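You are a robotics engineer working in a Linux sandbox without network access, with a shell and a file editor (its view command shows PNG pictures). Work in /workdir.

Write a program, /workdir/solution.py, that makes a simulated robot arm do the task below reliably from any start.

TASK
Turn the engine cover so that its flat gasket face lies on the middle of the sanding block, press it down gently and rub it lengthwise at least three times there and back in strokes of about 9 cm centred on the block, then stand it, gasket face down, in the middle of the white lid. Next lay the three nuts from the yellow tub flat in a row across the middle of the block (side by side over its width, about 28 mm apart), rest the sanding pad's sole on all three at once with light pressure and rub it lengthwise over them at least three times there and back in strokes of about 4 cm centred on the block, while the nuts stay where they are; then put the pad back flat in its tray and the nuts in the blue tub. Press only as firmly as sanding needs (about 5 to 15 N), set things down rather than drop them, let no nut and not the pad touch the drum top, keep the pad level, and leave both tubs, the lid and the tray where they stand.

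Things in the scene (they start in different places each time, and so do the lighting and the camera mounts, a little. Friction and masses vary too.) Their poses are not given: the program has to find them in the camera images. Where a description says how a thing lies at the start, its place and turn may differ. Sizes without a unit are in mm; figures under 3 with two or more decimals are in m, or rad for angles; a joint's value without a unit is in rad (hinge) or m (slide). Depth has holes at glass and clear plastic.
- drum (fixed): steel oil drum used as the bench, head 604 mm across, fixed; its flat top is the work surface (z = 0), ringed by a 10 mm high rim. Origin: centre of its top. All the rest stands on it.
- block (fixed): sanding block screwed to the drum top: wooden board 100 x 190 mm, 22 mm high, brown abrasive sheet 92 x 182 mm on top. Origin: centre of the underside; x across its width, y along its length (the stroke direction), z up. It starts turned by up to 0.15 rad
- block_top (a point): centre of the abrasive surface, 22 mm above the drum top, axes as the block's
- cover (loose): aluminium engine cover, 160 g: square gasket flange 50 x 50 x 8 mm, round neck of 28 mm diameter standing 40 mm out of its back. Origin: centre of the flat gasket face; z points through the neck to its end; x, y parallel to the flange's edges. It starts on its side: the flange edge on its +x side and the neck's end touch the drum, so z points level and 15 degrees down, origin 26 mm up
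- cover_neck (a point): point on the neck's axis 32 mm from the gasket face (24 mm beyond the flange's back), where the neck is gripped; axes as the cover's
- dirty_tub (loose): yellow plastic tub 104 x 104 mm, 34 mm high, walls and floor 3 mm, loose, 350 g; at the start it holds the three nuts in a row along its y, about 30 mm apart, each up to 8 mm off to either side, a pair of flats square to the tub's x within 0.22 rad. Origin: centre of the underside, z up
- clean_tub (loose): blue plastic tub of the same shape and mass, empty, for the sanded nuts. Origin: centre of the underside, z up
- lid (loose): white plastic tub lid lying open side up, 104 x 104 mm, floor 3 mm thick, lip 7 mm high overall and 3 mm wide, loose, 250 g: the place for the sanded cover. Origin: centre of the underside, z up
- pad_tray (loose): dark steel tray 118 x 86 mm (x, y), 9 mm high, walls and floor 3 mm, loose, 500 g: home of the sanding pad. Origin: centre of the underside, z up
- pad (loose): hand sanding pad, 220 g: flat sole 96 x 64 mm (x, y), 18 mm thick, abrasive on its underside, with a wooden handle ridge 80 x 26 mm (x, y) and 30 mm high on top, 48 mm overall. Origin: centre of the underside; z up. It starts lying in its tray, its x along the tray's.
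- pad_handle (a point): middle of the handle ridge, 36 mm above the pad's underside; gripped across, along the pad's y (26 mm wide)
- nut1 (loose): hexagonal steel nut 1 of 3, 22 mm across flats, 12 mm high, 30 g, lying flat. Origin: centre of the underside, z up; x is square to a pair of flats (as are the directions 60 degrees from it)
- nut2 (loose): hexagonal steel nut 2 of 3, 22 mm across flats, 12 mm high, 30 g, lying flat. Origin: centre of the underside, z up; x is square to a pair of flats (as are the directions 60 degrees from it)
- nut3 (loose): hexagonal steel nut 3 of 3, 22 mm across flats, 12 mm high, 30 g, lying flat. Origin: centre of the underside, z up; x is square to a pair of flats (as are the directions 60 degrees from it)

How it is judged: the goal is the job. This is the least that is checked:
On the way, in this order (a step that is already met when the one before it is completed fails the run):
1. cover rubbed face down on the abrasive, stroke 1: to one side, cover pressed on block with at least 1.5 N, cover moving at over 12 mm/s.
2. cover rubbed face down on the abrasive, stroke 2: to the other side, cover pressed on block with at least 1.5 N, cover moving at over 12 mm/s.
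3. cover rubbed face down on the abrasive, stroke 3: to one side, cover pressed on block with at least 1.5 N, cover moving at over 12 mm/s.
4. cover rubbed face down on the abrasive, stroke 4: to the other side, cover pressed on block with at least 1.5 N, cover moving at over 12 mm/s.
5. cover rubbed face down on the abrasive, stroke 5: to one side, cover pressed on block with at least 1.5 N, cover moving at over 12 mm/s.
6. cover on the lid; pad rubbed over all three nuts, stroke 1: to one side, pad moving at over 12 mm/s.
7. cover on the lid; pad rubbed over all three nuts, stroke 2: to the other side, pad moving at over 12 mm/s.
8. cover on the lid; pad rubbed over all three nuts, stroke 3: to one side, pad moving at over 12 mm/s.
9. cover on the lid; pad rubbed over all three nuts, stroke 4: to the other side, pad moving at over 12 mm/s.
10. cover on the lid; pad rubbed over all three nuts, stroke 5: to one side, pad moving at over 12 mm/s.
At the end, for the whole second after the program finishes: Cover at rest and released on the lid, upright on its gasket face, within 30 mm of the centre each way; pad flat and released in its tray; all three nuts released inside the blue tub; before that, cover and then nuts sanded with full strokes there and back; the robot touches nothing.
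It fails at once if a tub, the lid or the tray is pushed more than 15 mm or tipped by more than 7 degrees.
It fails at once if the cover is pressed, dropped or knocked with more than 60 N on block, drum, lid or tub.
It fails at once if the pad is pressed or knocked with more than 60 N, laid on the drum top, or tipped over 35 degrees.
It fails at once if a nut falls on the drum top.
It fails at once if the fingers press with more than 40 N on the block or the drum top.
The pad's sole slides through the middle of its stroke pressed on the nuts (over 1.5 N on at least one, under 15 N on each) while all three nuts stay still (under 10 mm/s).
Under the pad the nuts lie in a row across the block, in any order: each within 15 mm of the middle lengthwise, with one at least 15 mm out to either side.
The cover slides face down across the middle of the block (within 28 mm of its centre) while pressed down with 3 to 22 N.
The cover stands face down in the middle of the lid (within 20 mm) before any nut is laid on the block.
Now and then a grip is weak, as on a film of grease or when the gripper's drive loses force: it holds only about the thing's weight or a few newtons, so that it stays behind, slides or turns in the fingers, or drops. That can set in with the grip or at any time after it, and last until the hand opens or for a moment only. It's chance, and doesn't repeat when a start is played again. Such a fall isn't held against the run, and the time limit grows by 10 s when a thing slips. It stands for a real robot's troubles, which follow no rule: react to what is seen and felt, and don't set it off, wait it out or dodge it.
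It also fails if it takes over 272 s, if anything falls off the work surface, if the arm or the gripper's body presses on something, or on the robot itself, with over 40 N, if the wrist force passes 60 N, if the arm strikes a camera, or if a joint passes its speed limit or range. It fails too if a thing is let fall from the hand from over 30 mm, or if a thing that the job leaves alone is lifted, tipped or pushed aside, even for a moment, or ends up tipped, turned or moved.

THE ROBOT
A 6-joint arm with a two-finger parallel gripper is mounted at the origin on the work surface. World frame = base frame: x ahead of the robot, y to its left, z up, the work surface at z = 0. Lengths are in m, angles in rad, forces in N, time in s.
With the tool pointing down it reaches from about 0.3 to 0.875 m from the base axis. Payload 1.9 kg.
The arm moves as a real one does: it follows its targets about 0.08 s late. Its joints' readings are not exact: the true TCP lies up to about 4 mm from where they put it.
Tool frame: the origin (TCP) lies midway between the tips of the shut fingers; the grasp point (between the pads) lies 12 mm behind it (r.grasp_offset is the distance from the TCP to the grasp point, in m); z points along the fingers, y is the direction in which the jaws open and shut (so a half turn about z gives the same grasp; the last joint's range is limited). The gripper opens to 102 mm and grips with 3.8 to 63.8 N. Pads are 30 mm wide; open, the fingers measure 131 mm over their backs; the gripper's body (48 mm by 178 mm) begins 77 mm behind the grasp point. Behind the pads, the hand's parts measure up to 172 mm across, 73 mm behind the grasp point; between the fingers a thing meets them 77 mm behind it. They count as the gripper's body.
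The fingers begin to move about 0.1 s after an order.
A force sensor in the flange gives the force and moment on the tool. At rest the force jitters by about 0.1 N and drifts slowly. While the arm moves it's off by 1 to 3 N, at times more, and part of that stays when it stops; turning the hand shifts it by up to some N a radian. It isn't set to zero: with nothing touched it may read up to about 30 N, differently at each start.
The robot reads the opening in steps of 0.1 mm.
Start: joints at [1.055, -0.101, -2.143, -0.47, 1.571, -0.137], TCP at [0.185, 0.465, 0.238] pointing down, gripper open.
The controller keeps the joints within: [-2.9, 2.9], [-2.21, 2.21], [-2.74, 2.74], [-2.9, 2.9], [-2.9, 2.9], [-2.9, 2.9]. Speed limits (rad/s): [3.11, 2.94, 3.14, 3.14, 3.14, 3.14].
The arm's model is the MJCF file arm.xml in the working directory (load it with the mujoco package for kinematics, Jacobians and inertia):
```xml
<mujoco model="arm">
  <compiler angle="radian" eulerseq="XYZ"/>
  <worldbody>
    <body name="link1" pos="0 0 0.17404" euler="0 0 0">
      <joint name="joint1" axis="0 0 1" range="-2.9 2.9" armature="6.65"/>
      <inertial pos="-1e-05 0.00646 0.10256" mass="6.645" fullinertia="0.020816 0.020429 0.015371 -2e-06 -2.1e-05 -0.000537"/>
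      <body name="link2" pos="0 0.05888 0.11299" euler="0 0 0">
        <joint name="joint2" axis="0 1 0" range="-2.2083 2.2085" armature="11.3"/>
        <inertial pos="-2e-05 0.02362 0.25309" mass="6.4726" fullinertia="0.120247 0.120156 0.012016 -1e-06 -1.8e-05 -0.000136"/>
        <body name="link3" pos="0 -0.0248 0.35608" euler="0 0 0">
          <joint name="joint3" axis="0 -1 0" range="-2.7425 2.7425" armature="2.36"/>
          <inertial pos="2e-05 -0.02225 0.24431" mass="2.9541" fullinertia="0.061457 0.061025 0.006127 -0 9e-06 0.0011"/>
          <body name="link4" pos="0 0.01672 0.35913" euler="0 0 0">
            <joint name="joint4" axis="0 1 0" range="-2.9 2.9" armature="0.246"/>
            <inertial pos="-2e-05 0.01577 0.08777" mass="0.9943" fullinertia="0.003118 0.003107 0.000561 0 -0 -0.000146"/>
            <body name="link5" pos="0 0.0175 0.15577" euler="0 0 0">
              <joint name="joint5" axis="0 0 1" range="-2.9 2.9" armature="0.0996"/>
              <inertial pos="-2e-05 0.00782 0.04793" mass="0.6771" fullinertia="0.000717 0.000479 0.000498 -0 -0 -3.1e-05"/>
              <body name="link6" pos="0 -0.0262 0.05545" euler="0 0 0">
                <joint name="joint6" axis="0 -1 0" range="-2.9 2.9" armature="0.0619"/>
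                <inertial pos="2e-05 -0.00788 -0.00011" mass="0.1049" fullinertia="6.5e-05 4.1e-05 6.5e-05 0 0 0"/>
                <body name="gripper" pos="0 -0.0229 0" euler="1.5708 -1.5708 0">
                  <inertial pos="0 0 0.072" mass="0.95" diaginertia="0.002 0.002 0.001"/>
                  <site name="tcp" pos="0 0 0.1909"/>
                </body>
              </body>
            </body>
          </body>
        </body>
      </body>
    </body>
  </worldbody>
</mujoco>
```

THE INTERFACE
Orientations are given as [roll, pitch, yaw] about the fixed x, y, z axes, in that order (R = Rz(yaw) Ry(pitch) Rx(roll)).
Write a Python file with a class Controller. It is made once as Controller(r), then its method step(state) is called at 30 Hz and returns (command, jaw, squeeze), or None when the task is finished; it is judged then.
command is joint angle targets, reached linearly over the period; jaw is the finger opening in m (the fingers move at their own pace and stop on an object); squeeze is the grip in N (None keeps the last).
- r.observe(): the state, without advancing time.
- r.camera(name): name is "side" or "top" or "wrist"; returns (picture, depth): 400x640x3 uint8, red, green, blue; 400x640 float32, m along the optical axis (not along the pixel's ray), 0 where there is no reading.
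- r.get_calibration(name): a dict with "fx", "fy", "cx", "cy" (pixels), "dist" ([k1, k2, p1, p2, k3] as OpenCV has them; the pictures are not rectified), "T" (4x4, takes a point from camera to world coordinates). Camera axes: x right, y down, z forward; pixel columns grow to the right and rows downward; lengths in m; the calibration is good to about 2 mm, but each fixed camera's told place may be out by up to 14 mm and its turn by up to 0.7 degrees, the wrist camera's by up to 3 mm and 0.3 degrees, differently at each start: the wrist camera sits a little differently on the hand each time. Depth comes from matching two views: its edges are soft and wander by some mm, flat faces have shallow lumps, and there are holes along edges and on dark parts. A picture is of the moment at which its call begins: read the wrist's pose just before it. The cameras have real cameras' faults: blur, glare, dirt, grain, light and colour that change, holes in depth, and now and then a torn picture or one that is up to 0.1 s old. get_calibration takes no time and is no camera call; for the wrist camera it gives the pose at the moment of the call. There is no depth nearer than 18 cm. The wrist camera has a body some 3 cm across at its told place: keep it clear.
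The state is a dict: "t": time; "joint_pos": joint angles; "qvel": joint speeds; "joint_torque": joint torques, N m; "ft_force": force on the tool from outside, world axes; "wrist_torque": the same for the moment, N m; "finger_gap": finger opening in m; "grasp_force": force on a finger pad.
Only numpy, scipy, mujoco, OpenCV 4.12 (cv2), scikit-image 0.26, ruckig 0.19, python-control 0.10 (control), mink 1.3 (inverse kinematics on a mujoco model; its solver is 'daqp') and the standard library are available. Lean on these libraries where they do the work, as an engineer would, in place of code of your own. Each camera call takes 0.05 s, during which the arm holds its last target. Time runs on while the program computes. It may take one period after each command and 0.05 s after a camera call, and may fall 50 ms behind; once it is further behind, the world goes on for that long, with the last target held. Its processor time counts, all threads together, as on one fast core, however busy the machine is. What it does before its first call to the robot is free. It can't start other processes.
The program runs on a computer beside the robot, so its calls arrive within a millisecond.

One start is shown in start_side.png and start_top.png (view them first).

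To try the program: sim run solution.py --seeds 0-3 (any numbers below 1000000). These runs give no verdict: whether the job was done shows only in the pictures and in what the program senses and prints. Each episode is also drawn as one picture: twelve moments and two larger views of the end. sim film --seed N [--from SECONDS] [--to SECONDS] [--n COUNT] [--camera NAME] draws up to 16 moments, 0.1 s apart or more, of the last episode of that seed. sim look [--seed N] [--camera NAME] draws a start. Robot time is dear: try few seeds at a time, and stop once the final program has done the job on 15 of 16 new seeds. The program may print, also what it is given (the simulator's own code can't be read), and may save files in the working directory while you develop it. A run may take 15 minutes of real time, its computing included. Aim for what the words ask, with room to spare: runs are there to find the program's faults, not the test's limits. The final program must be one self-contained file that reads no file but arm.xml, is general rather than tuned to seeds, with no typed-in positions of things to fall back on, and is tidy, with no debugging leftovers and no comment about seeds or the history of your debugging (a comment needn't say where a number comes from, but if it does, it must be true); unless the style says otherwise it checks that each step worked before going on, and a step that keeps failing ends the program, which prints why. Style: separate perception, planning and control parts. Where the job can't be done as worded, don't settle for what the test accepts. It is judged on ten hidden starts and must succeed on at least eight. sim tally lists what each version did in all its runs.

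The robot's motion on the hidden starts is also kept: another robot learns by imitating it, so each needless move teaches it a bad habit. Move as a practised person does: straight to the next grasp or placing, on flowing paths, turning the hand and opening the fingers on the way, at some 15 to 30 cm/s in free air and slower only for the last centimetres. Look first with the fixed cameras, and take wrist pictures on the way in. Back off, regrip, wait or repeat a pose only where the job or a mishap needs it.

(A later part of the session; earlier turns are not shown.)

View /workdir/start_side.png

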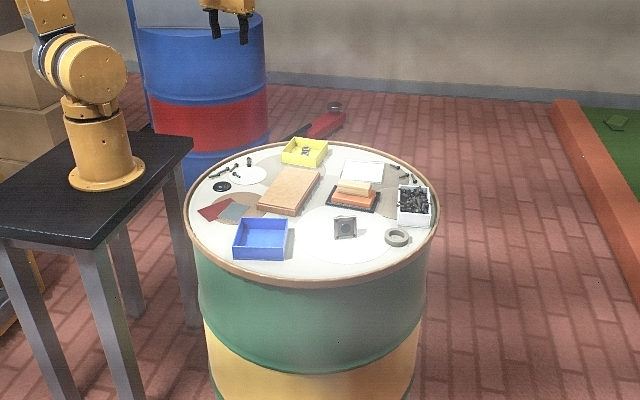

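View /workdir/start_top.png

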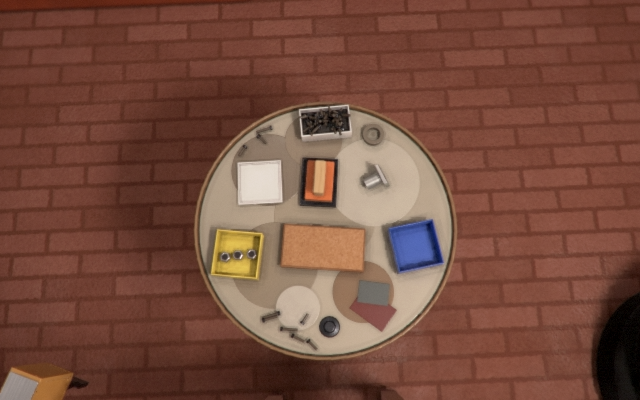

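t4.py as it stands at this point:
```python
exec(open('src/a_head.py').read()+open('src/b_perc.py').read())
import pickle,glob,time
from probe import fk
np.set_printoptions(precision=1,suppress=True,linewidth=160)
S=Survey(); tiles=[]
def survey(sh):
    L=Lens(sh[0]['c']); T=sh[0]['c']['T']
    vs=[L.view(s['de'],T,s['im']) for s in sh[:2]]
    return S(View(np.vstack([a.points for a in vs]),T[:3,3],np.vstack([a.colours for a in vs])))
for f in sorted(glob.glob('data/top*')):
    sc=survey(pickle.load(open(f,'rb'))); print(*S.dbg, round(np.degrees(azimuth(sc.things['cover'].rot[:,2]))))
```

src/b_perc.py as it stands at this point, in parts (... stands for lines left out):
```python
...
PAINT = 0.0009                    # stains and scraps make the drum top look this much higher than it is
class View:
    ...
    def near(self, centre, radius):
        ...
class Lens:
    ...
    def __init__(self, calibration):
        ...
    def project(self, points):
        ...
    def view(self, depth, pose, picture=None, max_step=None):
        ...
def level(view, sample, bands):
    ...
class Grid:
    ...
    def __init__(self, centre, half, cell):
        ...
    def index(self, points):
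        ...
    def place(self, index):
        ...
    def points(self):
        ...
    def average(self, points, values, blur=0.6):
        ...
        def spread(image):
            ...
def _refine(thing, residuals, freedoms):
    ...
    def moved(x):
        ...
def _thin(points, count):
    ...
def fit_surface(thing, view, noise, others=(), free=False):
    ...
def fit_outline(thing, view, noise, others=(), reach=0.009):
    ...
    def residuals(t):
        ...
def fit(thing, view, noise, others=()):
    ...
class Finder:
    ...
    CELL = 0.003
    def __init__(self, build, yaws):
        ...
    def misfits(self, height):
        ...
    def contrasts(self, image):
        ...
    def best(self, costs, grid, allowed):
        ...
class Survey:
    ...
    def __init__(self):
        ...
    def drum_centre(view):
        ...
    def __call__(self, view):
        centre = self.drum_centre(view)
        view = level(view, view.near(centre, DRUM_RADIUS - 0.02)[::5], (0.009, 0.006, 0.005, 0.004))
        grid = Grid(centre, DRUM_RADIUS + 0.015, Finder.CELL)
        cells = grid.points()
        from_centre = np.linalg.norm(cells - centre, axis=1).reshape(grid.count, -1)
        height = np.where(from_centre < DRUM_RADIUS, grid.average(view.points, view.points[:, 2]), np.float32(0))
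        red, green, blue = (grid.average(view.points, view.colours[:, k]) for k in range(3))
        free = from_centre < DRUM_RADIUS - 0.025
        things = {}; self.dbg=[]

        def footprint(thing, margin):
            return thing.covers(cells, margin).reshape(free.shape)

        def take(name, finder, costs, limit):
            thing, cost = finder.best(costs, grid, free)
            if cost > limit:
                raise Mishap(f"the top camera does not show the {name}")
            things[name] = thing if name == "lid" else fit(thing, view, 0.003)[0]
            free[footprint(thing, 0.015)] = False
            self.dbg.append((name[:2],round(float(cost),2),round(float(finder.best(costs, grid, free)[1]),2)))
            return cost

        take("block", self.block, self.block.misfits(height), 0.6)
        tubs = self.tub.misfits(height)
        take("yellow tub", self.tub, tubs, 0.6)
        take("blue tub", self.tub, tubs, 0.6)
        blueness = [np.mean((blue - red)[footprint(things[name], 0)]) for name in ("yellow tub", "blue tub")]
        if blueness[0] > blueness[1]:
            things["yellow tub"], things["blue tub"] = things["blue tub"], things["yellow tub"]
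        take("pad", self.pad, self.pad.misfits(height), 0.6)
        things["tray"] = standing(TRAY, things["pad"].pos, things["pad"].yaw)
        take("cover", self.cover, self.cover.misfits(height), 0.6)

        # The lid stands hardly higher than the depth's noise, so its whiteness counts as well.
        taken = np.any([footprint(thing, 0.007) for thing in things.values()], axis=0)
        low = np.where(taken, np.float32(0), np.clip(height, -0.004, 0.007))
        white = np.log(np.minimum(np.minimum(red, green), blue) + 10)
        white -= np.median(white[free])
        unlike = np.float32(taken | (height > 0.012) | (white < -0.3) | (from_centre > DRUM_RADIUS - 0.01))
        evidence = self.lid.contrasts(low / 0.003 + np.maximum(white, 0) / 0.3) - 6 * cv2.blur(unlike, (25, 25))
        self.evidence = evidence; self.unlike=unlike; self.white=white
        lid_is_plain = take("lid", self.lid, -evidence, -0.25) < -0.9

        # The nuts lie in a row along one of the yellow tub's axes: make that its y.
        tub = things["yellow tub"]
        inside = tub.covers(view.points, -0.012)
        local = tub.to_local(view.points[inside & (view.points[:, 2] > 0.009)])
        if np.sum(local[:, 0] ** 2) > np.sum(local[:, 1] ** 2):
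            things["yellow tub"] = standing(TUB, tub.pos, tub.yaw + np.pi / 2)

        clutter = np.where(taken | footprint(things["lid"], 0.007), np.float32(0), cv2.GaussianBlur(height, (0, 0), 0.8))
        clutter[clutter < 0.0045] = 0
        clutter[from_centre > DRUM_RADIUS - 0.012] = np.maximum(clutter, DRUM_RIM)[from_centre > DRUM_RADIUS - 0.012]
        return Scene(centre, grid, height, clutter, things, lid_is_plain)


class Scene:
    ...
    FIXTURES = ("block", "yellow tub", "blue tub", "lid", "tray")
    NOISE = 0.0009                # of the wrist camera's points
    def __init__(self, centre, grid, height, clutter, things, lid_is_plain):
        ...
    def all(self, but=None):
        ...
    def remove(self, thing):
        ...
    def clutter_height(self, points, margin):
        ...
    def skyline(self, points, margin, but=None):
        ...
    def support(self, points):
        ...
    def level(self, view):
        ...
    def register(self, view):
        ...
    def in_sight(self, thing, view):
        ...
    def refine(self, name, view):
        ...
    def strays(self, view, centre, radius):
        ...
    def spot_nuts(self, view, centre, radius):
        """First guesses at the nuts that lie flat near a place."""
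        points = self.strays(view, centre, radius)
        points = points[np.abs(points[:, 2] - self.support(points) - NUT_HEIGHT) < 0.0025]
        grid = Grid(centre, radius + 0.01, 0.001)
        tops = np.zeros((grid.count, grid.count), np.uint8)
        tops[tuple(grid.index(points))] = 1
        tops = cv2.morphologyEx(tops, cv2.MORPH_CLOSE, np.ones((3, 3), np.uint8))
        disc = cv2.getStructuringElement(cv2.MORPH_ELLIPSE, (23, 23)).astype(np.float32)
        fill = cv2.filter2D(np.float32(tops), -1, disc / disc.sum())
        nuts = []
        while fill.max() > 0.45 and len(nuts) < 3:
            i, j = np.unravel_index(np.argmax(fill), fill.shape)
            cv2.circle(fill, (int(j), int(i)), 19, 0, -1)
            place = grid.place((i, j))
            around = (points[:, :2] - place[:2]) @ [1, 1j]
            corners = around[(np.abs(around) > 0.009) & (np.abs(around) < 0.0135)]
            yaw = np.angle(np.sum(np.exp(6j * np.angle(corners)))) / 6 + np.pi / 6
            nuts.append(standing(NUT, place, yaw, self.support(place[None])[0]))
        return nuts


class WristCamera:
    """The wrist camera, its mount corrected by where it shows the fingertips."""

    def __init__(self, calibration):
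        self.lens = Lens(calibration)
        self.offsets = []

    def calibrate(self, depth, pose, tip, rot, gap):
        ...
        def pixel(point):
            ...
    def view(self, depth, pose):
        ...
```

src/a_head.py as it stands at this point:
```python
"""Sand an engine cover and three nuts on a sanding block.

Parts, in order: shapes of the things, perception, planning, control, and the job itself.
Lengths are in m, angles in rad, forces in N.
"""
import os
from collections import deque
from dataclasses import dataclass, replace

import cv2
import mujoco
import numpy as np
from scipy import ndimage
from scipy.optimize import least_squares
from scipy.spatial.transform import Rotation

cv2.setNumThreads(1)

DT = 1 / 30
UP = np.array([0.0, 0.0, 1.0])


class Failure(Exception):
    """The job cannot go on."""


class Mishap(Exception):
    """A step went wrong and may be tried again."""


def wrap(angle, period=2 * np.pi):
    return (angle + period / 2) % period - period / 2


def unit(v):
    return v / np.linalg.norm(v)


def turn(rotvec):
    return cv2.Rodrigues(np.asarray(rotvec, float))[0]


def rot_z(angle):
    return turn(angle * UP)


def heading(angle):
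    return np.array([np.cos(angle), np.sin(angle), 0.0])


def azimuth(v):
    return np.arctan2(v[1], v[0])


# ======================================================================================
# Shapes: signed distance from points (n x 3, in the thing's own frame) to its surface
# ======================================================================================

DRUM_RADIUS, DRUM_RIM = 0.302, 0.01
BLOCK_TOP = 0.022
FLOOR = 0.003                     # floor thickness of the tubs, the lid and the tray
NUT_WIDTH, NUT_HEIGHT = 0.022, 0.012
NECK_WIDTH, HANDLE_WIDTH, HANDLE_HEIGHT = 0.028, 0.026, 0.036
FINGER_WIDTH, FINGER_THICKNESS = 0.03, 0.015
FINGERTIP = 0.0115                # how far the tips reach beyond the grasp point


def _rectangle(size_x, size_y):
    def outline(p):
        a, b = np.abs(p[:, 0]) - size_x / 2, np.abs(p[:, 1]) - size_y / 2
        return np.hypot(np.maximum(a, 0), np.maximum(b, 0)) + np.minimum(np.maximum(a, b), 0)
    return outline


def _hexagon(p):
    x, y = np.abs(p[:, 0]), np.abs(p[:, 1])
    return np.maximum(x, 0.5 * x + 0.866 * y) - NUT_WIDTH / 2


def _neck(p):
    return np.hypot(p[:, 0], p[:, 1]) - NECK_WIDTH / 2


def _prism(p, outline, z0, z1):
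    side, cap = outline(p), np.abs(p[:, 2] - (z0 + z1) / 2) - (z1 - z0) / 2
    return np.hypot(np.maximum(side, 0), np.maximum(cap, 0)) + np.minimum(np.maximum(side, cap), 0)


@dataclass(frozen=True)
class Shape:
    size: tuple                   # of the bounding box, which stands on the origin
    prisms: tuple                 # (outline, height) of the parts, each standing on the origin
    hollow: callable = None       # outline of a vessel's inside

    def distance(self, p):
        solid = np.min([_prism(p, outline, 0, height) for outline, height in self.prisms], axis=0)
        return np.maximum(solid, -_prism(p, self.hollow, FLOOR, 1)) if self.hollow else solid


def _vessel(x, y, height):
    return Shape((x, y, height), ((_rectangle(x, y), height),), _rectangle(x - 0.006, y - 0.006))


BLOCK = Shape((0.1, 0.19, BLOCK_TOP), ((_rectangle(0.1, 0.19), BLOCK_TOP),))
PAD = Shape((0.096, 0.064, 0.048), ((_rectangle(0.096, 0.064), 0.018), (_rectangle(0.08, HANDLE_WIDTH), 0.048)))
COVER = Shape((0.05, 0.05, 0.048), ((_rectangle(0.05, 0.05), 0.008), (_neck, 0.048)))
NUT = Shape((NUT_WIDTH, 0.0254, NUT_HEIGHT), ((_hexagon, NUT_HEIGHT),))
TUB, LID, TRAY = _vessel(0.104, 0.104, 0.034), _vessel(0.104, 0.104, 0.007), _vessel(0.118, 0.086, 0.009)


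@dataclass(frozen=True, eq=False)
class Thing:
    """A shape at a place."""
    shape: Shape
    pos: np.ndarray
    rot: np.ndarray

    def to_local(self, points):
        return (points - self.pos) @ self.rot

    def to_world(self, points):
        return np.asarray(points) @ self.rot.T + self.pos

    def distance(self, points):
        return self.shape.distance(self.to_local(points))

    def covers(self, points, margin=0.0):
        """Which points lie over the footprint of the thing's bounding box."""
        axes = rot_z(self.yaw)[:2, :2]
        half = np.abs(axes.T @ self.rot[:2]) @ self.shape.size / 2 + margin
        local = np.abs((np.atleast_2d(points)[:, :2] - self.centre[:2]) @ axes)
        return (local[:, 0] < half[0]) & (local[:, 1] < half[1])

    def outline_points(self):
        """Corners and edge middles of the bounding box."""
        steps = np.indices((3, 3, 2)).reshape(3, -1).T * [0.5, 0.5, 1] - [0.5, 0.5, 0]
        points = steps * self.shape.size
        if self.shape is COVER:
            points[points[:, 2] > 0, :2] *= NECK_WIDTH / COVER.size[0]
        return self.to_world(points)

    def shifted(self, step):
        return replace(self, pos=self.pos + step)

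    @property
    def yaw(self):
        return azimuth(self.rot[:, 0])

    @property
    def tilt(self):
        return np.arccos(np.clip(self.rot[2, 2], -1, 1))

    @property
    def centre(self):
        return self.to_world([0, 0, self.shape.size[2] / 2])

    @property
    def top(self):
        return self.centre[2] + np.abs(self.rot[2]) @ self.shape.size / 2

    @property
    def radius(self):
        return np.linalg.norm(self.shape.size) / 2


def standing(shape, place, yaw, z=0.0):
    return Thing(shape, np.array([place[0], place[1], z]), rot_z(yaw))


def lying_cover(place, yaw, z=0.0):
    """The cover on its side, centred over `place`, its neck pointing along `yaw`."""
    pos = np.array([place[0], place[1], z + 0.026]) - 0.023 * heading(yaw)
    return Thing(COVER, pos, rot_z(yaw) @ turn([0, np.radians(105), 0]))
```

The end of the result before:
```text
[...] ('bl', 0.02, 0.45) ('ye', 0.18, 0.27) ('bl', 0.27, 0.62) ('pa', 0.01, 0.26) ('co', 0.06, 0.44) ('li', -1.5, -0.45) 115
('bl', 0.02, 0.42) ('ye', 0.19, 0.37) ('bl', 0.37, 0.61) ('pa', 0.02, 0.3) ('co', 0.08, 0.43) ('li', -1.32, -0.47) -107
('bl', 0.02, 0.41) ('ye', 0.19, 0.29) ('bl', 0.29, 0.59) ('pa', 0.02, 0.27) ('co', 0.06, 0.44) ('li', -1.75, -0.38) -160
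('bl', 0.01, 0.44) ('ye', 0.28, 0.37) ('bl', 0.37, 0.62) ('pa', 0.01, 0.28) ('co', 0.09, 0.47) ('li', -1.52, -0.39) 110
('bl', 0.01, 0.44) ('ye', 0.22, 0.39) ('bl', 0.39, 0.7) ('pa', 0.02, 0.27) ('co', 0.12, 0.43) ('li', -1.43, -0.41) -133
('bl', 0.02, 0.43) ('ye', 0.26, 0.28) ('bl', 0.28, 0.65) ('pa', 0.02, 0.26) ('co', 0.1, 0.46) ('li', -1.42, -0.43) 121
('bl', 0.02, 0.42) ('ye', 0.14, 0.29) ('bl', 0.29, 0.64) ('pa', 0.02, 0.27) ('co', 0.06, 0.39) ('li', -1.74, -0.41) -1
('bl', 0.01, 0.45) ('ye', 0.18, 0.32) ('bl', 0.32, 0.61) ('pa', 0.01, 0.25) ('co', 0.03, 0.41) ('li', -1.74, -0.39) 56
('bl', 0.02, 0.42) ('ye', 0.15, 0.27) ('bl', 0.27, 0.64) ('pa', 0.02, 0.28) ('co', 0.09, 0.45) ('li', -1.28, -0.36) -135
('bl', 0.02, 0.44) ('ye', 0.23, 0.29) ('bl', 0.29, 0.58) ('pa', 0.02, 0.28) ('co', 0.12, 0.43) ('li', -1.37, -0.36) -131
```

```bash
cd /workdir; python - <<'E'
s=open('src/b_perc.py').read()
s=s.replace("        self.evidence = evidence; self.unlike=unlike; self.white=white\n","").replace("; self.dbg=[]","")
import re
s=re.sub(r"            self.dbg.append.*\n","",s)
a=s.index('        take("yellow tub"'); b=s.index('        take("pad"')
s=s[:a]+'''        for name, tint in (("yellow tub", np.minimum(red, green) - blue), ("blue tub", blue - red)):
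            take(name, self.tub, tubs - np.clip(cv2.blur(tint, (25, 25)) / 200, -0.3, 0.3), 0.5)
'''+s[b:]
s=s.replace("self.block.misfits(height), 0.6","self.block.misfits(height), 0.2").replace("self.pad.misfits(height), 0.6","self.pad.misfits(height), 0.15").replace("self.cover.misfits(height), 0.6","self.cover.misfits(height), 0.35")
s=s.replace('''class WristCamera:''','''    def find_nuts(self, view, centre, radius):
        """The nuts near a place, flat or not."""
        guesses = self.spot_nuts(view, centre, radius)
        fits = [fit_outline(nut, view, 0.0007, [n for n in guesses if n is not nut], 0.004) for nut in guesses]
        return [nut for nut, misfit in fits if misfit < 0.1]


class WristCamera:''').replace("        return nuts\n\n\n    def find_nuts","        return nuts\n\n    def find_nuts")
open('src/b_perc.py','w').write(s)
E
cat > src/c_plan.py <<'E'
# ======================================================================================
# Planning
# ======================================================================================
# A pose of the hand is [x, y, z, lean about x, lean about y, yaw]: the place of the grasp point, the rotation
# vector that leans the hand away from pointing down, and its turn about the vertical before leaning.

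POINTING_DOWN = np.diag([1.0, -1.0, -1.0])
CAMERA = np.array([0.065, -0.021, -0.158])      # the wrist camera's place from the grasp point


def pose_rot(pose):
    return turn([pose[3], pose[4], 0]) @ rot_z(pose[5]) @ POINTING_DOWN


def make_pose(pos, rot):
    """The yaw is taken within half a turn of straight outward, as the last joint's range asks."""
    axis = np.cross(rot[:, 2], UP)
    lean = axis * np.arctan2(np.linalg.norm(axis), -rot[2, 2]) / max(np.linalg.norm(axis), 1e-9)
    outward = azimuth(pos)
    return np.r_[pos, lean[:2], outward + wrap(azimuth(turn(-lean) @ rot[:, 0]) - outward)]


def upright_pose(pos, yaw):
    return make_pose(pos, rot_z(yaw) @ POINTING_DOWN)


def displaced(pose, step):
    return pose + np.r_[step, 0, 0, 0]


def in_hand(thing, pose):
    """The thing in the frame of the hand at `pose`."""
    rot = pose_rot(pose)
    return Thing(thing.shape, (thing.pos - pose[:3]) @ rot, rot.T @ thing.rot)


def in_world(held, pose):
    rot = pose_rot(pose)
    return Thing(held.shape, pose[:3] + rot @ held.pos, rot @ held.rot)


def pose_to_put(held, target):
    """The hand's pose that brings the held thing to `target`."""
    rot = target.rot @ held.rot.T
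    return make_pose(target.pos - rot @ held.pos, rot)


def lattice(*axes):
    return np.array(np.meshgrid(*axes)).reshape(len(axes), -1).T


def finger_points(opening, width=None, lengths=(0.0,)):
    """Points of the fingers, `lengths` behind their tips, and of the space they sweep in shutting to `width`."""
    across = np.linspace(width or opening, opening + 2 * FINGER_THICKNESS, 4) / 2
    return lattice(np.linspace(-1, 1, 5) * FINGER_WIDTH / 2, np.r_[across, -across], FINGERTIP - np.array(lengths))


BODY_POINTS = np.vstack([lattice([-0.024, 0.024], np.linspace(-0.089, 0.089, 9), [-0.074, -0.1, -0.13]),
                         CAMERA + lattice([0, 0.02], [-0.02, 0.02], [-0.02, 0.02])])


class Arm:
    """Kinematics of the grasp point."""
    JOINT_MARGIN = 0.1

    def __init__(self):
        beside = os.path.join(os.path.dirname(os.path.abspath(__file__)), "arm.xml")
        self.model = mujoco.MjModel.from_xml_path("arm.xml" if os.path.exists("arm.xml") else beside)
        self.model.site_pos[0, 2] -= FINGERTIP
        self.data = mujoco.MjData(self.model)
        self.limits = self.model.jnt_range[:, 1]

    def forward(self, joints):
        self.data.qpos[:] = joints
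        mujoco.mj_kinematics(self.model, self.data)
        return self.data.site_xpos[0].copy(), self.data.site_xmat[0].reshape(3, 3).copy()

    def inverse(self, pose, joints):
        """Joint angles for a pose, by Newton's method from `joints`; None if there are none."""
        goal, jacobian = pose_rot(pose), np.zeros((6, 6))
        for _ in range(25):
            pos, rot = self.forward(joints)
            error = np.concatenate([pose[:3] - pos, cv2.Rodrigues(goal @ rot.T)[0][:, 0]])
            if error @ error < 4e-10:
                return joints
            mujoco.mj_comPos(self.model, self.data)
            mujoco.mj_jacSite(self.model, self.data, jacobian[:3], jacobian[3:], 0)
            step = np.linalg.solve(jacobian.T @ jacobian + 1e-6 * np.eye(6), jacobian.T @ error)
            joints = joints + step / max(1, np.abs(step).max() / 0.5)
        return None

    def reach(self, pose):
        """Joint angles for a pose, well inside the limits and away from singular postures; else None."""
        outward = azimuth(pose)
        joints = self.inverse(pose, np.array([outward, 0.3, -2.0, -0.7, np.pi / 2, outward - pose[5]]))
        if joints is None or np.any(np.abs(joints) > self.limits - self.JOINT_MARGIN):
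            return None
        return joints if joints[2] < -0.45 and np.sin(joints[4]) > 0.33 else None

    def wrist_points(self, joints):
        """Points on the centre line of the wrist's links."""
        self.forward(joints)
        link4, link5, link6 = self.data.xpos[4:7]
        return np.vstack([np.linspace(link4, link5, 4), link6])


@dataclass
class CoverPlan:
    lean: float                   # of the hand towards the neck's end as it takes the cover
    yaw: float                    # near which the hand's yaw lies then
    on_block: float               # the cover's yaw on the block
    on_lid: float                 # its yaw on the lid; None if it is only laid on the block to be taken anew
    relay: bool = False


class Planner:
    """Chooses grips, places and routes that keep the hand clear of the scene."""
    HEADROOM = 0.012              # kept over everything in passing
    LINK_RADIUS = 0.05
    NUT_OPENING, NECK_OPENING, HANDLE_OPENING = 0.033, 0.046, 0.048
    NUT_TIP_HEIGHT = 0.004

    def __init__(self, arm, scene):
        self.arm, self.scene = arm, scene

    def finger_room(self, pose, points, but):
        """Least distance from the fingers to anything that stands higher than their tips."""
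        points = points @ pose_rot(pose).T + pose[:3]
        room = 0.006 if np.all(points[:, 2] > self.scene.clutter_height(points, 0.003)) else 0.0
        for thing in self.scene.all(but):
            if np.linalg.norm(thing.centre[:2] - pose[:2]) < thing.radius + 0.06:
                level = thing.tilt < 0.1 and thing.shape is not COVER
                low = points[points[:, 2] < thing.top + 0.001] if level else points
                if len(low):
                    room = min(room, (thing.sideways_distance(low) if level else thing.distance(low)).min())
        return room

    def posture(self, pose, but=None, sweep=None):
        """Joint angles for a pose and the room left under the hand and the wrist, swept either way by `sweep`."""
        joints = self.arm.reach(pose)
        if joints is None:
            return None, -1.0
        room = np.inf
        for points, margin, radius in ((BODY_POINTS @ pose_rot(pose).T + pose[:3], 0.015, 0),
                                       (self.arm.wrist_points(joints), self.LINK_RADIUS, self.LINK_RADIUS)):
            if sweep is not None:
                points = np.vstack([points - sweep, points, points + sweep])
            room = min(room, np.min(points[:, 2] - radius - self.scene.skyline(points, margin, but)))
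        return joints, room

    def route(self, start, goal, points, shares):
        """How high the grasp point has to be at each share of the straight way, and how far things have moved there."""
        poses = start + shares[:, None] * (goal - start)
        offsets = np.array([points @ pose_rot(pose).T for pose in poses])
        swept = offsets + poses[:, None, :3] * [1, 1, 0]
        skyline = self.scene.skyline(swept.reshape(-1, 3), 0.008).reshape(len(poses), -1)
        done, left = (np.linalg.norm(swept - swept[end], axis=2).max(axis=1) for end in (0, -1))
        return np.max(skyline - offsets[..., 2], axis=1) + self.HEADROOM, done, left

    # ---- cover

    def neck_grip(self, cover, lean, yaw):
        """Grip on the neck, the hand leaning towards its end; of the equivalent ones, that with a yaw nearest `yaw`."""
        axis = cover.rot[:, 2]
        if cover.tilt < 0.15:
            return upright_pose(cover.to_world([0, 0, 0.034]), yaw)
        rot = turn(lean * unit(np.cross(UP, axis))) @ rot_z(azimuth(axis) + np.pi * (np.cos(yaw - azimuth(axis)) < 0)) @ POINTING_DOWN
        point = cover.to_world([0, 0, 0.031])
        lowest = point[2] + np.min(finger_points(0.0) @ rot[2])
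        short = max(0.0, cover.outline_points()[:, 2].min() + 0.004 - lowest)
        return make_pose(point - rot[:, 2] * short / np.cos(lean), rot)

    def _cheapest_put(self, held, targets, joints, sweep=None):
        """Of the targets, the one that is reached with least motion and most room: (cost, target, joints)."""
        best = (np.inf, None, None)
        for target in targets:
            there, room = self.posture(pose_to_put(held, target), self.scene.things.get("cover"), sweep)
            if room > 0.006:
                cost = np.abs(there - joints) @ [2, 2, 2, 1, 1, 0.5] + 150 * max(0, 0.02 - room) + 0.4 / np.sin(there[4])
                best = min(best, (cost, target, there), key=lambda option: option[0])
        return best

    def cover_plan(self, cover, joints, sanded):
        """Take the cover with the hand leaning one way, so that it stands with the hand leaning the other way."""
        block, lid = self.scene.things["block"], self.scene.things["lid"]
        neck = azimuth(cover.rot[:, 2])
        yaws = neck + np.arange(18) * np.pi / 9
        if cover.tilt < 0.15:
            grips = [(0.0, yaw) for yaw in sorted(np.arange(12) * np.pi / 6, key=lambda yaw: abs(wrap(yaw - joints[0] + joints[5])))]
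        else:
            grips = [(share * cover.tilt, neck) for share in (0.43, 0.48, 0.38, 0.33, 0.29)]
        for lean, yaw in grips:
            held, there = self._try_neck_grip(cover, lean, yaw)
            if held is None:
                continue
            on_block = None
            if not sanded:
                targets = [standing(COVER, block.pos, a, BLOCK_TOP) for a in yaws]
                _, on_block, there = self._cheapest_put(held, targets, there, 0.045 * block.rot[:, 1])
                if on_block is None:
                    continue
            _, on_lid, _ = self._cheapest_put(held, [standing(COVER, lid.pos, a, FLOOR) for a in yaws], there)
            if on_lid is not None:
                return CoverPlan(lean, yaw, on_block and on_block.yaw, on_lid.yaw)

        # The arm cannot lean that way, or there is no room: lay the cover on the block, turned, and take it anew.
        for yaw in sorted((neck, neck + np.pi), key=lambda yaw: abs(wrap(yaw - azimuth(cover.pos)))):
            held, there = self._try_neck_grip(cover, 0.0, yaw)
            if held is not None:
                targets = [lying_cover(block.pos, block.yaw + side * 1.6, BLOCK_TOP) for side in (-1, 1)]
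                _, target, _ = self._cheapest_put(held, targets, there)
                if target is not None:
                    return CoverPlan(0.0, yaw, azimuth(target.rot[:, 2]), None, relay=True)
        raise Mishap("the cover lies where the hand cannot take it")

    def _try_neck_grip(self, cover, lean, yaw):
        grip = self.neck_grip(cover, lean, yaw)
        joints, room = self.posture(grip, cover)
        fingers = finger_points(self.NECK_OPENING, lengths=(0, 0.02, 0.04, 0.06))
        if room < 0.008 or self.finger_room(grip, fingers, cover) < 0.002 or self.arm.reach(displaced(grip, 0.1 * UP)) is None:
            return None, None
        return in_hand(cover, grip), joints

    # ---- nuts and pad

    @staticmethod
    def nearest_yaw(place, yaw, period, near):
        """Of the yaws that differ by `period` and that the last joint reaches at `place`, the one nearest `near`."""
        options = azimuth(place) + wrap(yaw + np.arange(round(2 * np.pi / period)) * period - azimuth(place))
        options = options[np.abs(options - azimuth(place)) < 2.6]
        return options[np.argmin(np.abs(options - near))]

    def nut_grip(self, nut, near):
        """Grip across two flats with most room for the fingers and little turning from the yaw `near`: (pose, room)."""
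        fingers = finger_points(self.NUT_OPENING, NUT_WIDTH)
        height = nut.pos[2] + self.NUT_TIP_HEIGHT + FINGERTIP
        options = []
        for k in range(3):
            yaw = self.nearest_yaw(nut.pos, nut.yaw + np.pi / 2 + k * np.pi / 3, np.pi, near)
            for slide in (0, -0.0015, 0.0015, -0.003, 0.003, -0.005, 0.005):
                pose = upright_pose(np.r_[nut.pos[:2], height] + slide * heading(yaw), yaw)
                room = min(self.finger_room(pose, fingers, nut), 0.005)
                options.append((room - 0.3 * abs(slide) - 0.002 * abs(yaw - near), pose, room))
        return max(options, key=lambda option: option[0])[1:]

    def nut_put(self, held, place, row, near):
        """Pose that lays the held nut at `place`, jaws square to the row if they have room: (pose, room)."""
        fingers = finger_points(self.NUT_OPENING - 0.003)
        options = []
        for across in (0, np.pi / 2):
            for flip in (0, np.pi):
                pose = upright_pose(place, row + across + flip)
                if abs(pose[5] - azimuth(place)) < 2.75:
                    nut = in_world(held, pose)
                    pose = displaced(pose, place - np.r_[nut.centre[:2], 2 * nut.centre[2] - nut.top])
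                    nut = in_world(held, pose)
                    apart = min([np.linalg.norm((nut.centre - other.centre)[:2]) - 0.0225 for other in self.scene.nuts] + [1])
                    room = min(self.finger_room(pose, fingers, None), apart, 0.003)
                    options.append((room - 0.0007 * (abs(pose[5] - near) + across), pose, room))
        return max(options, key=lambda option: option[0])[1:]

    def handle_grip(self, pad, near):
        return upright_pose(pad.to_world([0, 0, HANDLE_HEIGHT]), self.nearest_yaw(pad.pos, pad.yaw, np.pi, near))


E
cat > src/d_ctrl.py <<'E'
# ======================================================================================
# Control
# ======================================================================================

SPEED, ACCELERATION = 0.3, 1.0
TURN_SPEED, TURN_ACCELERATION = 1.6, 5.0
LAG = 0.08


def eased(share):
    return (1 - np.cos(np.pi * np.clip(share, 0, 1))) / 2


def eased_inverse(share):
    return np.arccos(1 - 2 * np.clip(share, 0, 1)) / np.pi


def duration(step):
    """Time that an eased move by `step` takes."""
    way, angle = np.linalg.norm(step[:3]), np.linalg.norm(step[3:])
    return np.pi * max(way / SPEED / 2, np.sqrt(way / ACCELERATION / 2),
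                       angle / TURN_SPEED / 2, np.sqrt(angle / TURN_ACCELERATION / 2), 0.03)


class Motion:
    """The hand's target pose as a sum of eased moves, which flow into each other where they overlap."""

    def __init__(self, pose):
        self.base, self.moves, self.clock = pose, [], 0.0

    def add(self, step, start=None, time=None):
        """Add a move (by default now, at full pace); returns when it ends."""
        step = np.r_[step, np.zeros(6 - len(step))]
        start = self.clock if start is None else max(start, self.clock)
        self.moves.append((step, start, time or duration(step)))
        return start + self.moves[-1][2]

    def nudge(self, step):
        self.base = self.base + np.r_[step, np.zeros(6 - len(step))]

    def halt(self):
        self.base, self.moves = self.pose(), []

    def advance(self, time):
        self.clock += time
        self.base = sum((step for step, start, span in self.moves if start + span <= self.clock), self.base)
        self.moves = [move for move in self.moves if move[1] + move[2] > self.clock]

    def pose(self, ahead=0.0):
        return sum((step * eased((self.clock + ahead - start) / span) for step, start, span in self.moves), self.base)

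    @property
    def goal(self):
        return self.pose(np.inf)

    @property
    def end(self):
        return max([start + span for _, start, span in self.moves], default=self.clock)


class Hand:
    """Moves the hand and watches its senses. The generators yield once per control period."""
    JOINT_SPEED = 2.2
    BUMP = 12.0
    CREEP = 0.015

    def __init__(self, arm, state):
        self.arm, self.planner = arm, None
        self.joints = np.array(state["joint_pos"])
        self.motion = Motion(make_pose(*arm.forward(self.joints)))
        self.jaw, self.squeeze = state["finger_gap"], None
        self.held, self.held_gap = None, None       # the thing in the hand's frame, and the opening on it
        self.drum_height = 0.0                      # where the joints' readings put the drum top
        self.forces = deque([np.array(state["ft_force"])] * 8, maxlen=8)
        self.usual_force = np.array(state["ft_force"])
        self.state = state

    def sense(self, state):
        self.state = state
        self.forces.append(np.array(state["ft_force"]))

    def command(self):
        """The next joint targets; the motion slows down if a joint would come near its speed limit."""
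        for pace in (1.0, 0.7, 0.45, 0.25, 0.1):
            joints = self.arm.inverse(displaced(self.motion.pose(pace * DT), self.drum_height * UP), self.joints)
            if joints is None or np.any(np.abs(joints) > self.arm.limits - 0.01):
                raise Failure("the arm cannot follow its path")
            if np.abs(joints - self.joints).max() < self.JOINT_SPEED * DT:
                break
        self.motion.advance(pace * DT)
        self.joints = joints
        return joints, self.jaw, self.squeeze

    @property
    def gap(self):
        return self.state["finger_gap"]

    @property
    def actual(self):
        pos, rot = self.arm.forward(self.state["joint_pos"])
        return displaced(make_pose(pos, rot), -self.drum_height * UP)

    def tick(self, touching=False):
        """Let one period pass; raises a mishap if the held thing is gone or, unless `touching`, at a bump."""
        yield
        if self.held and self.gap < min(self.held_gap - 0.005, 0.018):
            raise Mishap("it slipped out of the fingers")
        if not touching:
            if all(np.linalg.norm(self.forces[k] - self.usual_force) > self.BUMP for k in (-1, -2)):
                self.stop()
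                raise Mishap("the hand bumped into something")
            self.usual_force += 0.06 * (self.forces[-1] - self.usual_force)

    def until(self, time, touching=False):
        while self.motion.clock < time:
            yield from self.tick(touching)

    def finish(self, early=0.0):
        yield from self.until(self.motion.end - early)

    def stop(self):
        """Stop where the hand is now, without the way that the arm still lags behind."""
        self.motion.halt()
        self.motion.base[:3] = self.actual[:3]

    def travel(self, goal, over=0.0):
        """Set off for `goal` in one arc over all that is in the way, at least `over` high when above it.

        Returns when the sideways part will end.
        """
        start, now = self.motion.goal, self.motion.clock
        sideways = (goal - start) * [1, 1, 0, 1, 1, 1]
        span = duration(sideways)
        times = np.linspace(0, span, 21)
        points = [finger_points(max(self.jaw, self.gap))[::2], BODY_POINTS[::2]]
        points += [self.held.outline_points()] if self.held else []
        needed, done, left = self.planner.route(start, goal, np.vstack(points), eased(times / span))
        needed[(done < 0.0015) | (left < 0.0015)] = 0
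        needed[-1] = over
        apex = max(start[2], goal[2], needed.max() + 0.006)
        rise, fall = apex - start[2], apex - goal[2]
        rise_time, fall_time = duration(rise * UP), duration(fall * UP)
        set_off = max(0.0, np.max(rise_time * eased_inverse((needed - start[2]) / max(rise, 1e-6)) - times))
        reached = set_off + times - fall_time * eased_inverse((apex - needed) / max(fall, 1e-6))
        sink = max(np.max(reached[needed > goal[2]], initial=0.0), rise_time * (rise > 0.001))
        if sink + fall_time < set_off + span:
            fall_time = set_off + span - sink
        self.motion.add(rise * UP, now, rise_time)
        self.motion.add(-fall * UP, now + sink, fall_time)
        return self.motion.add(sideways, now + set_off, span)

    def move_in(self, goal, last):
        """Go to `goal`, slowly over the last stretch `last`."""
        self.travel(displaced(goal, -last))
        yield from self.finish(0.2)
        self.motion.add(last, time=0.25 + np.linalg.norm(last) / 0.07)
        yield from self.finish()

    def grip(self, thing, width, squeeze):
        """Shut the fingers on a thing that is `width` wide."""
        self.jaw, self.squeeze = 0.0, squeeze
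        gaps = deque(maxlen=3)
        for count in range(45):
            yield from self.tick(touching=True)
            gaps.append(self.gap)
            if count > 5 and max(gaps) - min(gaps) < 0.00025 and self.state["grasp_force"] > 0.7 * squeeze:
                break
        if not width - 0.003 < self.gap < width + 0.004:
            raise Mishap(f"the fingers shut to {1000 * self.gap:.0f} mm, not {1000 * width:.0f}")
        held = in_hand(thing, self.motion.goal)
        self.held, self.held_gap = held.shifted([0, -held.centre[1], 0]), self.gap

    def release(self, opening):
        self.held, self.jaw = None, opening
        target = min(opening - 0.002, self.gap + 0.008)
        for _ in range(30):
            yield from self.tick(touching=True)
            if self.gap > target:
                return

    def touch_down(self, pose, force=2.0, above=0.007, below=0.008):
        """Set the held thing down where `pose` puts it; returns how much higher it touched, and the force before."""
        self.travel(displaced(pose, above * UP))
        yield from self.finish(0.1)
        free = deque(maxlen=7)
        while self.motion.pose()[2] > pose[2] - below:
            self.motion.nudge(-self.CREEP * DT * UP)
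            yield from self.tick(touching=len(free) > 3)
            free.append(self.forces[-1][2])
            if len(free) > 4:
                before = np.median(list(free)[:-2])
                if free[-1] > before + force:
                    self.stop()
                    return self.actual[2] - pose[2], before
        raise Mishap("it did not touch down")

    def rub(self, zero, force, stroke, time):
        """Press with `force` and make three strokes there and back of `stroke` (a vector) about the present place."""
        def press():
            error = self.forces[-1][2] - zero - force
            self.motion.nudge(np.clip(error * self.GAIN, -0.0004, 0.0004) * UP)
            yield from self.tick(touching=True)

        for _ in range(45):
            yield from press()
            if self.forces[-1][2] - zero > 0.8 * force:
                break
        for share in (0.5, -1, 1, -1, 1, -1, 1):
            end = self.motion.add(share * stroke, time=time * np.sqrt(abs(share)))
            while self.motion.clock < end - DT / 2:
                yield from press()
    GAIN = 1.5e-5


E
cat > src/e_job.py <<'E'
# ======================================================================================
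# The job
# ======================================================================================

class Job:
    SANDING_FORCE = 9.0
    NUT_PITCH = 0.028
    LOOK_HEIGHT = 0.11            # of the grasp point over a thing that is looked at

    def __init__(self, robot, arm, survey, hand):
        self.robot, self.arm, self.survey, self.hand = robot, arm, survey, hand
        self.wrist = WristCamera(robot.get_calibration("wrist"))
        self.scene = self.planner = None

    def run(self):
        self.look_from_above()
        yield from self.do_cover()
        yield from self.lay_nuts()
        yield from self.do_pad()
        yield from self.stow_nuts()
        yield from self.hand.finish()

    # ---- looking

    def look_from_above(self):
        calibration = self.robot.get_calibration("top")
        lens, pose = Lens(calibration), np.array(calibration["T"])
        views = [lens.view(depth, pose, picture) for picture, depth in (self.robot.camera("top") for _ in range(2))]
        self.scene = self.survey(View(np.vstack([v.points for v in views]), pose[:3, 3], np.vstack([v.colours for v in views])))
        self.planner = self.hand.planner = Planner(self.arm, self.scene)

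    def look(self):
        state = self.robot.observe()
        pose = np.array(self.robot.get_calibration("wrist")["T"])
        _, depth = self.robot.camera("wrist")
        if not self.hand.held and abs(state["finger_gap"] - self.hand.jaw) < 0.001:
            pos, rot = self.arm.forward(state["joint_pos"])
            self.wrist.calibrate(depth, pose, pos + FINGERTIP * rot[:, 2], rot, state["finger_gap"])
        view = self.scene.level(self.wrist.view(depth, pose))
        if not self.scene.registered:
            self.scene.register(view)
        return view

    def refine_fixtures(self, view):
        for name in self.scene.FIXTURES:
            if self.scene.in_sight(self.scene.things[name], view) > 0.55:
                yield from self.hand.tick()
                self.scene.refine(name, view)

    def look_on_way_in(self, pose, target_height):
        """Travel to `pose` and take a wrist picture as the hand starts to come straight down."""
        arrival = self.hand.travel(pose, over=target_height + self.LOOK_HEIGHT + 0.015)
        yield from self.hand.until(arrival + LAG + 0.04)
        return self.look()

    def look_on_way_out(self, step):
        end = self.hand.motion.add(step)
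        yield from self.hand.until(end - 0.1)
        return self.look()

    # ---- cover

    def do_cover(self):
        hand, scene, planner = self.hand, self.scene, self.planner
        while True:
            plan = planner.cover_plan(scene.things["cover"], hand.joints, False)
            print(plan)
            grip = planner.neck_grip(scene.things["cover"], plan.lean, plan.yaw)
            rot = pose_rot(grip)
            hand.jaw = planner.NECK_OPENING
            aside = -0.035 * rot[:, 0] * (plan.lean < 0.3)
            view = yield from self.look_on_way_in(displaced(grip, -0.04 * rot[:, 2] + 0.03 * UP + aside), grip[2])
            if not scene.refine("cover", view):
                raise Mishap("the cover is not where it was")
            cover = scene.things["cover"]
            grip = planner.neck_grip(cover, plan.lean, plan.yaw)
            scene.remove(cover)
            last = 0.025 * pose_rot(grip)[:, 2]
            hand.motion.add(displaced(grip, -last) - hand.motion.goal, time=max(0.5, hand.motion.end - hand.motion.clock + 0.15))
            yield from self.refine_fixtures(view)
            yield from hand.finish(0.2)
            hand.motion.add(last, time=0.55)
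            yield from hand.finish()
            yield from hand.grip(cover, NECK_WIDTH, 50)
            block = scene.things["block"]
            if not plan.relay:
                break
            target = lying_cover(block.pos, plan.on_block, BLOCK_TOP)
            yield from hand.touch_down(pose_to_put(hand.held, target))
            yield from hand.release(planner.NECK_OPENING)
            scene.things["cover"] = target
        early, zero = yield from hand.touch_down(pose_to_put(hand.held, standing(COVER, block.pos, plan.on_block, BLOCK_TOP)))
        print("cover early", early)
        lid = scene.things["lid"]
        along = block.rot[:, 1] * (1 if block.rot[:, 1] @ (lid.pos - block.pos) > 0 else -1)
        yield from hand.rub(zero, self.SANDING_FORCE, 0.09 * along, 0.9)
        hand.usual_force[2] = zero
        target = standing(COVER, lid.pos, plan.on_lid, FLOOR)
        early, zero = yield from hand.touch_down(pose_to_put(hand.held, target))
        print("lid early", early)
        yield from hand.release(0.08)
        scene.things["cover"] = target
        view = yield from self.look_on_way_out(-0.085 * pose_rot(hand.motion.goal)[:, 2] + 0.01 * UP)
        print("cover seen", scene.refine("cover", view), scene.refine("lid", view), scene.things["lid"].to_local(scene.things["cover"].pos))

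    # ---- nuts

    def move_nut(self, nut, place, row, look_at=None):
        hand, scene, planner = self.hand, self.scene, self.planner
        grip, room = planner.nut_grip(nut, hand.motion.goal[5])
        hand.jaw = planner.NUT_OPENING
        scene.remove(nut)
        yield from hand.move_in(grip, -0.013 * UP)
        yield from hand.grip(nut, NUT_WIDTH, 20)
        pose, room2 = planner.nut_put(hand.held, place, row, grip[5])
        early, _ = yield from hand.touch_down(pose)
        print("nut room", room, room2, "gap", hand.gap, "early", early)
        scene.nuts.append(in_world(hand.held, pose))
        yield from hand.release(planner.NUT_OPENING - 0.003)

    def fetch_view_of_nuts(self, holder, row, floor):
        hand, scene, planner = self.hand, self.scene, self.planner
        yaw = planner.nearest_yaw(holder.pos, row, np.pi, hand.motion.goal[5])
        hand.jaw = planner.NUT_OPENING
        view = yield from self.look_on_way_in(upright_pose(holder.pos - 0.03 * heading(yaw) + 0.07 * UP, yaw), floor + NUT_HEIGHT)
        scene.nuts = sorted(scene.find_nuts(view, holder.pos, 0.07), key=lambda nut: nut.pos @ heading(yaw))
        print([np.round(holder.to_local(n.pos) * 1e3, 1) for n in scene.nuts])
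        yield from self.refine_fixtures(view)
        return yaw

    def lay_nuts(self):
        hand, scene, planner = self.hand, self.scene, self.planner
        tub = scene.things["yellow tub"]
        yaw = yield from self.fetch_view_of_nuts(tub, tub.yaw + np.pi / 2, FLOOR)
        block = scene.things["block"]
        row = planner.nearest_yaw(block.pos, block.yaw, np.pi, yaw)
        for nut, k in zip(list(scene.nuts), (1, 0, -1)):
            yield from self.move_nut(nut, block.pos + BLOCK_TOP * UP + k * self.NUT_PITCH * heading(row), row)
        view = yield from self.look_on_way_out((self.LOOK_HEIGHT + 0.005) * UP)
        scene.nuts = scene.find_nuts(view, block.pos, 0.07)
        scene.refine("block", view)
        print([np.round(scene.things["block"].to_local(n.pos) * 1e3, 1) for n in scene.nuts])

    def stow_nuts(self):
        hand, scene, planner = self.hand, self.scene, self.planner
        block = scene.things["block"]
        yaw = yield from self.fetch_view_of_nuts(block, block.yaw, BLOCK_TOP)
        tub = scene.things["blue tub"]
        row = planner.nearest_yaw(tub.pos, tub.yaw, np.pi / 2, yaw)
        for nut, k in zip(list(scene.nuts), (1, 0, -1)):
            yield from self.move_nut(nut, tub.pos + FLOOR * UP + k * 0.0275 * heading(row), row)
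        view = yield from self.look_on_way_out((self.LOOK_HEIGHT + 0.005) * UP)
        scene.nuts = scene.find_nuts(view, tub.pos, 0.07)
        scene.refine("blue tub", view)
        print([np.round(scene.things["blue tub"].to_local(n.pos) * 1e3, 1) for n in scene.nuts])

    # ---- pad

    def do_pad(self):
        hand, scene, planner = self.hand, self.scene, self.planner
        grip = planner.handle_grip(scene.things["pad"], hand.motion.goal[5])
        hand.jaw = planner.HANDLE_OPENING
        view = yield from self.look_on_way_in(displaced(grip, 0.045 * UP), grip[2])
        print("pad seen", scene.refine("pad", view))
        pad = scene.things["pad"]
        yield from self.refine_fixtures(view)
        grip = planner.handle_grip(pad, grip[5])
        scene.remove(pad)
        yield from hand.move_in(grip, -0.025 * UP)
        yield from hand.grip(pad, HANDLE_WIDTH, 45)
        block = scene.things["block"]
        yaw = planner.nearest_yaw(block.pos, block.yaw, np.pi, grip[5]) - azimuth(hand.held.rot[:, 0] * [1, -1, 1])
        early, zero = yield from hand.touch_down(pose_to_put(hand.held, standing(PAD, block.pos, yaw, BLOCK_TOP + NUT_HEIGHT)))
        print("pad early", early)
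        yield from hand.rub(zero, self.SANDING_FORCE, 0.04 * block.rot[:, 1], 0.6)
        hand.usual_force[2] = zero
        early, zero = yield from hand.touch_down(pose_to_put(hand.held, pad))
        print("tray early", early)
        yield from hand.release(planner.HANDLE_OPENING)
        scene.things["pad"] = pad
        view = yield from self.look_on_way_out(self.LOOK_HEIGHT * UP)
        print("pad seen", scene.refine("pad", view), scene.things["tray"].to_local(scene.things["pad"].pos))


class Controller:
    def __init__(self, r):
        arm, survey = Arm(), Survey()
        self.hand = Hand(arm, r.observe())
        self.job = Job(r, arm, survey, self.hand)
        self.steps = self.job.run()

    def step(self, state):
        self.hand.sense(state)
        try:
            next(self.steps)
            return self.hand.command()
        except StopIteration:
            print("Done.")
        except (Failure, Mishap) as reason:
            print(f"Stopped: {reason}.")
        return None
E
python - <<'E'
s=open('/workdir/src/a_head.py').read()
s=s.replace('''    def covers(self''','''    def sideways_distance(self, points):
        """Level distance from each point to the walls of an upright thing that reach as high as it."""
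        local = self.to_local(points)
        solid = np.min([np.where(local[:, 2] < height + 0.001, outline(local), 1) for outline, height in self.shape.prisms], axis=0)
        return np.maximum(solid, -self.shape.hollow(local)) if self.shape.hollow else solid

    def covers(self''')
open('/workdir/src/a_head.py','w').write(s)
E
cat > src/harness.py <<'E'


# ---------------- development harness (not part of the solution)
import pickle, time as _time, traceback
_Base = Controller
class _R:
    def __init__(s, r, shots): s.r, s.shots = r, shots
    def __getattr__(s, n): return getattr(s.r, n)
    def camera(s, n):
        st = s.r.observe(); c = s.r.get_calibration(n); im, de = s.r.camera(n)
        s.shots.append(dict(n=n, st=st, c=c, im=im, de=de)); return im, de
class Controller(_Base):
    def __init__(s, r):
        np.set_printoptions(precision=4, suppress=True)
        s.shots, s.log = [], []; s.r = _R(r, s.shots)
        super().__init__(s.r); s.phase = None; s.t0 = 0
    def stack(s):
        g, names = s.steps, []
        while g is not None and hasattr(g, 'gi_code'):
            names.append(g.gi_code.co_name); g = g.gi_yieldfrom
        return '/'.join(n for n in names[1:] if n not in ('tick', 'until', 'finish', 'press', 'attempt'))
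    def step(s, st):
        t = _time.process_time()
        try: out = super().step(st)
        except Exception:
            traceback.print_exc(); out = None
        ph = s.stack()
        if ph != s.phase: s.phase, s.t0 = ph, st['t']
        s.log.append(dict(st, phase=ph, cpu=_time.process_time() - t, cmd=s.hand.motion.pose(), act=s.hand.actual, jaw=s.hand.jaw, sq=s.hand.squeeze, held=s.hand.held is not None))
        if out is not None: out = HOOK(s, st, ph, st['t'] - s.t0, out)
        if out is None:
            k = int(abs(s.shots[0]['c']['T'][0][3]) * 1e6)
            pickle.dump((s.shots, s.log), open(f'data/run_{k}.pkl', 'wb')); print('saved', k)
        return out
def HOOK(s, st, ph, dt, out): return out
E
cat > build.sh <<'E'
cat src/a_head.py src/b_perc.py src/c_plan.py src/d_ctrl.py src/e_job.py > solution.py
cat solution.py src/harness.py $1 > dev.py
E
sh build.sh
cat > t5.py <<'E'
from solution import *
import pickle,glob,time
np.set_printoptions(precision=2,suppress=True,linewidth=160)
S=Survey(); arm=Arm()
def survey(sh):
    L=Lens(sh[0]['c']); T=sh[0]['c']['T']
    vs=[L.view(s['de'],T,s['im']) for s in sh[:2]]
    return S(View(np.vstack([a.points for a in vs]),T[:3,3],np.vstack([a.colours for a in vs])))
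if __name__=='__main__':
  for f in sorted(glob.glob('data/top*')):
    sh=pickle.load(open(f,'rb')); sc=survey(sh); P=Planner(arm,sc); c=sc.things['cover']; t=time.process_time()
    p=P.cover_plan(c,sh[0]['st']['joint_pos'],False); t=time.process_time()-t
    g=P.neck_grip(c,p.lean,p.yaw); h=in_hand(c,g)
    print(f[9:15],c.pos[:2],'neck %4.0f'%np.degrees(wrap(azimuth(c.rot[:,2])-azimuth(c.pos))),'lean %.0f t %.2f'%(np.degrees(p.lean),t),*P.posture(g,c)[:1],'%.3f'%P.posture(g,c)[1],end=' ')
    if not p.relay:
        for n,y,z in(('block',p.on_block,BLOCK_TOP),('lid',p.on_lid,FLOOR)):
            q,r=P.posture(pose_to_put(h,standing(COVER,sc.things[n].pos,y,z)),c); print(q[3:],'%.3f'%r,end=' ')
    print()
E
OMP_NUM_THREADS=1 OPENBLAS_NUM_THREADS=1 python t5.py
```

```text
311183 [0.66 0.18] neck -107 lean 45 t 0.03 [-0.14  0.86 -1.79 -0.98  2.35  1.44] 0.053 [0.21 1.   2.76] 0.051 [-0.61  0.56  1.96] 0.030 
314636 [0.67 0.14] neck   60 lean 45 t 0.03 [ 0.33  1.03 -1.04  0.04  0.98 -0.74] 0.048 [0.16 0.93 2.69] 0.051 [0.09 0.75 2.46] 0.054 
317079 [ 0.54 -0.24] neck -118 lean 45 t 0.02 [-0.88  0.81 -2.18 -1.45  2.36  1.62] 0.036 [-1.82  2.61 -1.65] 0.051 [-1.87  2.6  -1.35] 0.020 
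317231 [ 0.63 -0.19] neck   46 lean 40 t 0.03 [-0.21  0.97 -1.11  0.04  1.13 -0.6 ] 0.013 [0.27 0.94 2.8 ] 0.042 [0.58 0.83 2.7 ] 0.036 
323845 [0.63 0.02] neck   -4 lean 45 t 0.03 [-0.07  1.19 -0.63  0.54  1.55 -0.02] 0.027 [0.16 0.89 2.66] 0.039 [0.14 0.7  2.39] 0.043 
326203 [ 0.67 -0.13] neck  178 lean 0 t 0.01 [-0.29  0.75 -1.81 -0.99  1.57 -0.07] 0.085 
327409 [0.69 0.  ] neck  167 lean 0 t 0.01 [-0.09  0.76 -1.79 -0.98  1.57  0.14] 0.083 
330287 [0.65 0.15] neck  117 lean 45 t 0.03 [ 0.41  1.02 -1.87 -1.6   0.83 -1.98] 0.024 [-1.61  0.53  1.69] 0.051 [-1.27  0.53  1.51] 0.031 
333624 [ 0.64 -0.03] neck -165 lean 40 t 0.03 [-0.3   1.15 -2.08 -2.29  1.9   2.73] 0.014 [-2.19  0.46  1.19] 0.020 [-1.39  0.44  1.41] 0.030 
334906 [ 0.69 -0.1 ] neck -175 lean 0 t 0.01 [-0.25  0.77 -1.77 -0.97  1.57 -0.2 ] 0.058 
339548 [ 0.67 -0.03] neck  118 lean 45 t 0.03 [ 0.13  1.04 -1.85 -1.62  0.83 -2.  ] 0.049 [-2.03  0.54  1.33] 0.051 [-1.23  0.53  1.51] 0.020 
341226 [0.6  0.17] neck -123 lean 40 t 0.03 [-0.12  0.86 -2.1  -1.54  2.25  1.8 ] 0.013 [-1.96  0.44  1.47] 0.042 [-1.26  2.71 -1.6 ] 0.012 
342017 [ 0.59 -0.22] neck -139 lean 45 t 0.03 [-0.76  1.07 -2.11 -2.03  2.26  2.18] 0.024 [-1.69  2.62 -1.57] 0.051 [-1.12  2.61 -1.63] 0.022 
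343633 [ 0.71 -0.14] neck  122 lean 45 t 0.03 [-0.04  1.11 -1.67 -1.58  0.86 -2.1 ] 0.009 [-1.8   0.53  1.51] 0.051 [-1.67  0.57  1.15] 0.017 
344618 [0.66 0.16] neck -147 lean 40 t 0.03 [-0.07  1.08 -1.97 -1.96  2.09  2.39] 0.013 [-1.58  0.43  1.53] 0.043 [-1.49  2.7  -1.39] 0.012 
345447 [ 0.63 -0.2 ] neck  139 lean 45 t 0.03 [-0.18  1.17 -1.92 -2.11  1.01 -2.47] 0.009 [-2.29  0.58  1.08] 0.025 [-1.59  2.61 -1.41] 0.032 
346208 [ 0.61 -0.03] neck    2 lean 40 t 0.03 [-0.13  1.   -0.98  0.28  1.5  -0.09] 0.013 [0.31 0.84 2.72] 0.042 [-0.37  0.49  2.09] 0.036 
349450 [ 0.59 -0.18] neck   73 lean 45 t 0.03 [-0.12  0.82 -1.57 -0.39  0.88 -0.95] 0.009 [0.07 0.88 2.64] 0.051 [-0.34  0.6   2.14] 0.020 
349591 [0.66 0.13] neck -146 lean 40 t 0.03 [-0.12  1.07 -2.   -1.97  2.1   2.37] 0.013 [-1.45  0.44  1.75] 0.043 [-0.62  2.67 -2.01] 0.012 
351632 [0.61 0.18] neck -147 lean 35 t 0.03 [-0.03  0.98 -2.13 -1.96  2.03  2.36] 0.035 [-1.69  0.34  1.5 ] 0.032 [ 0.56  2.49 -2.66] 0.028
```

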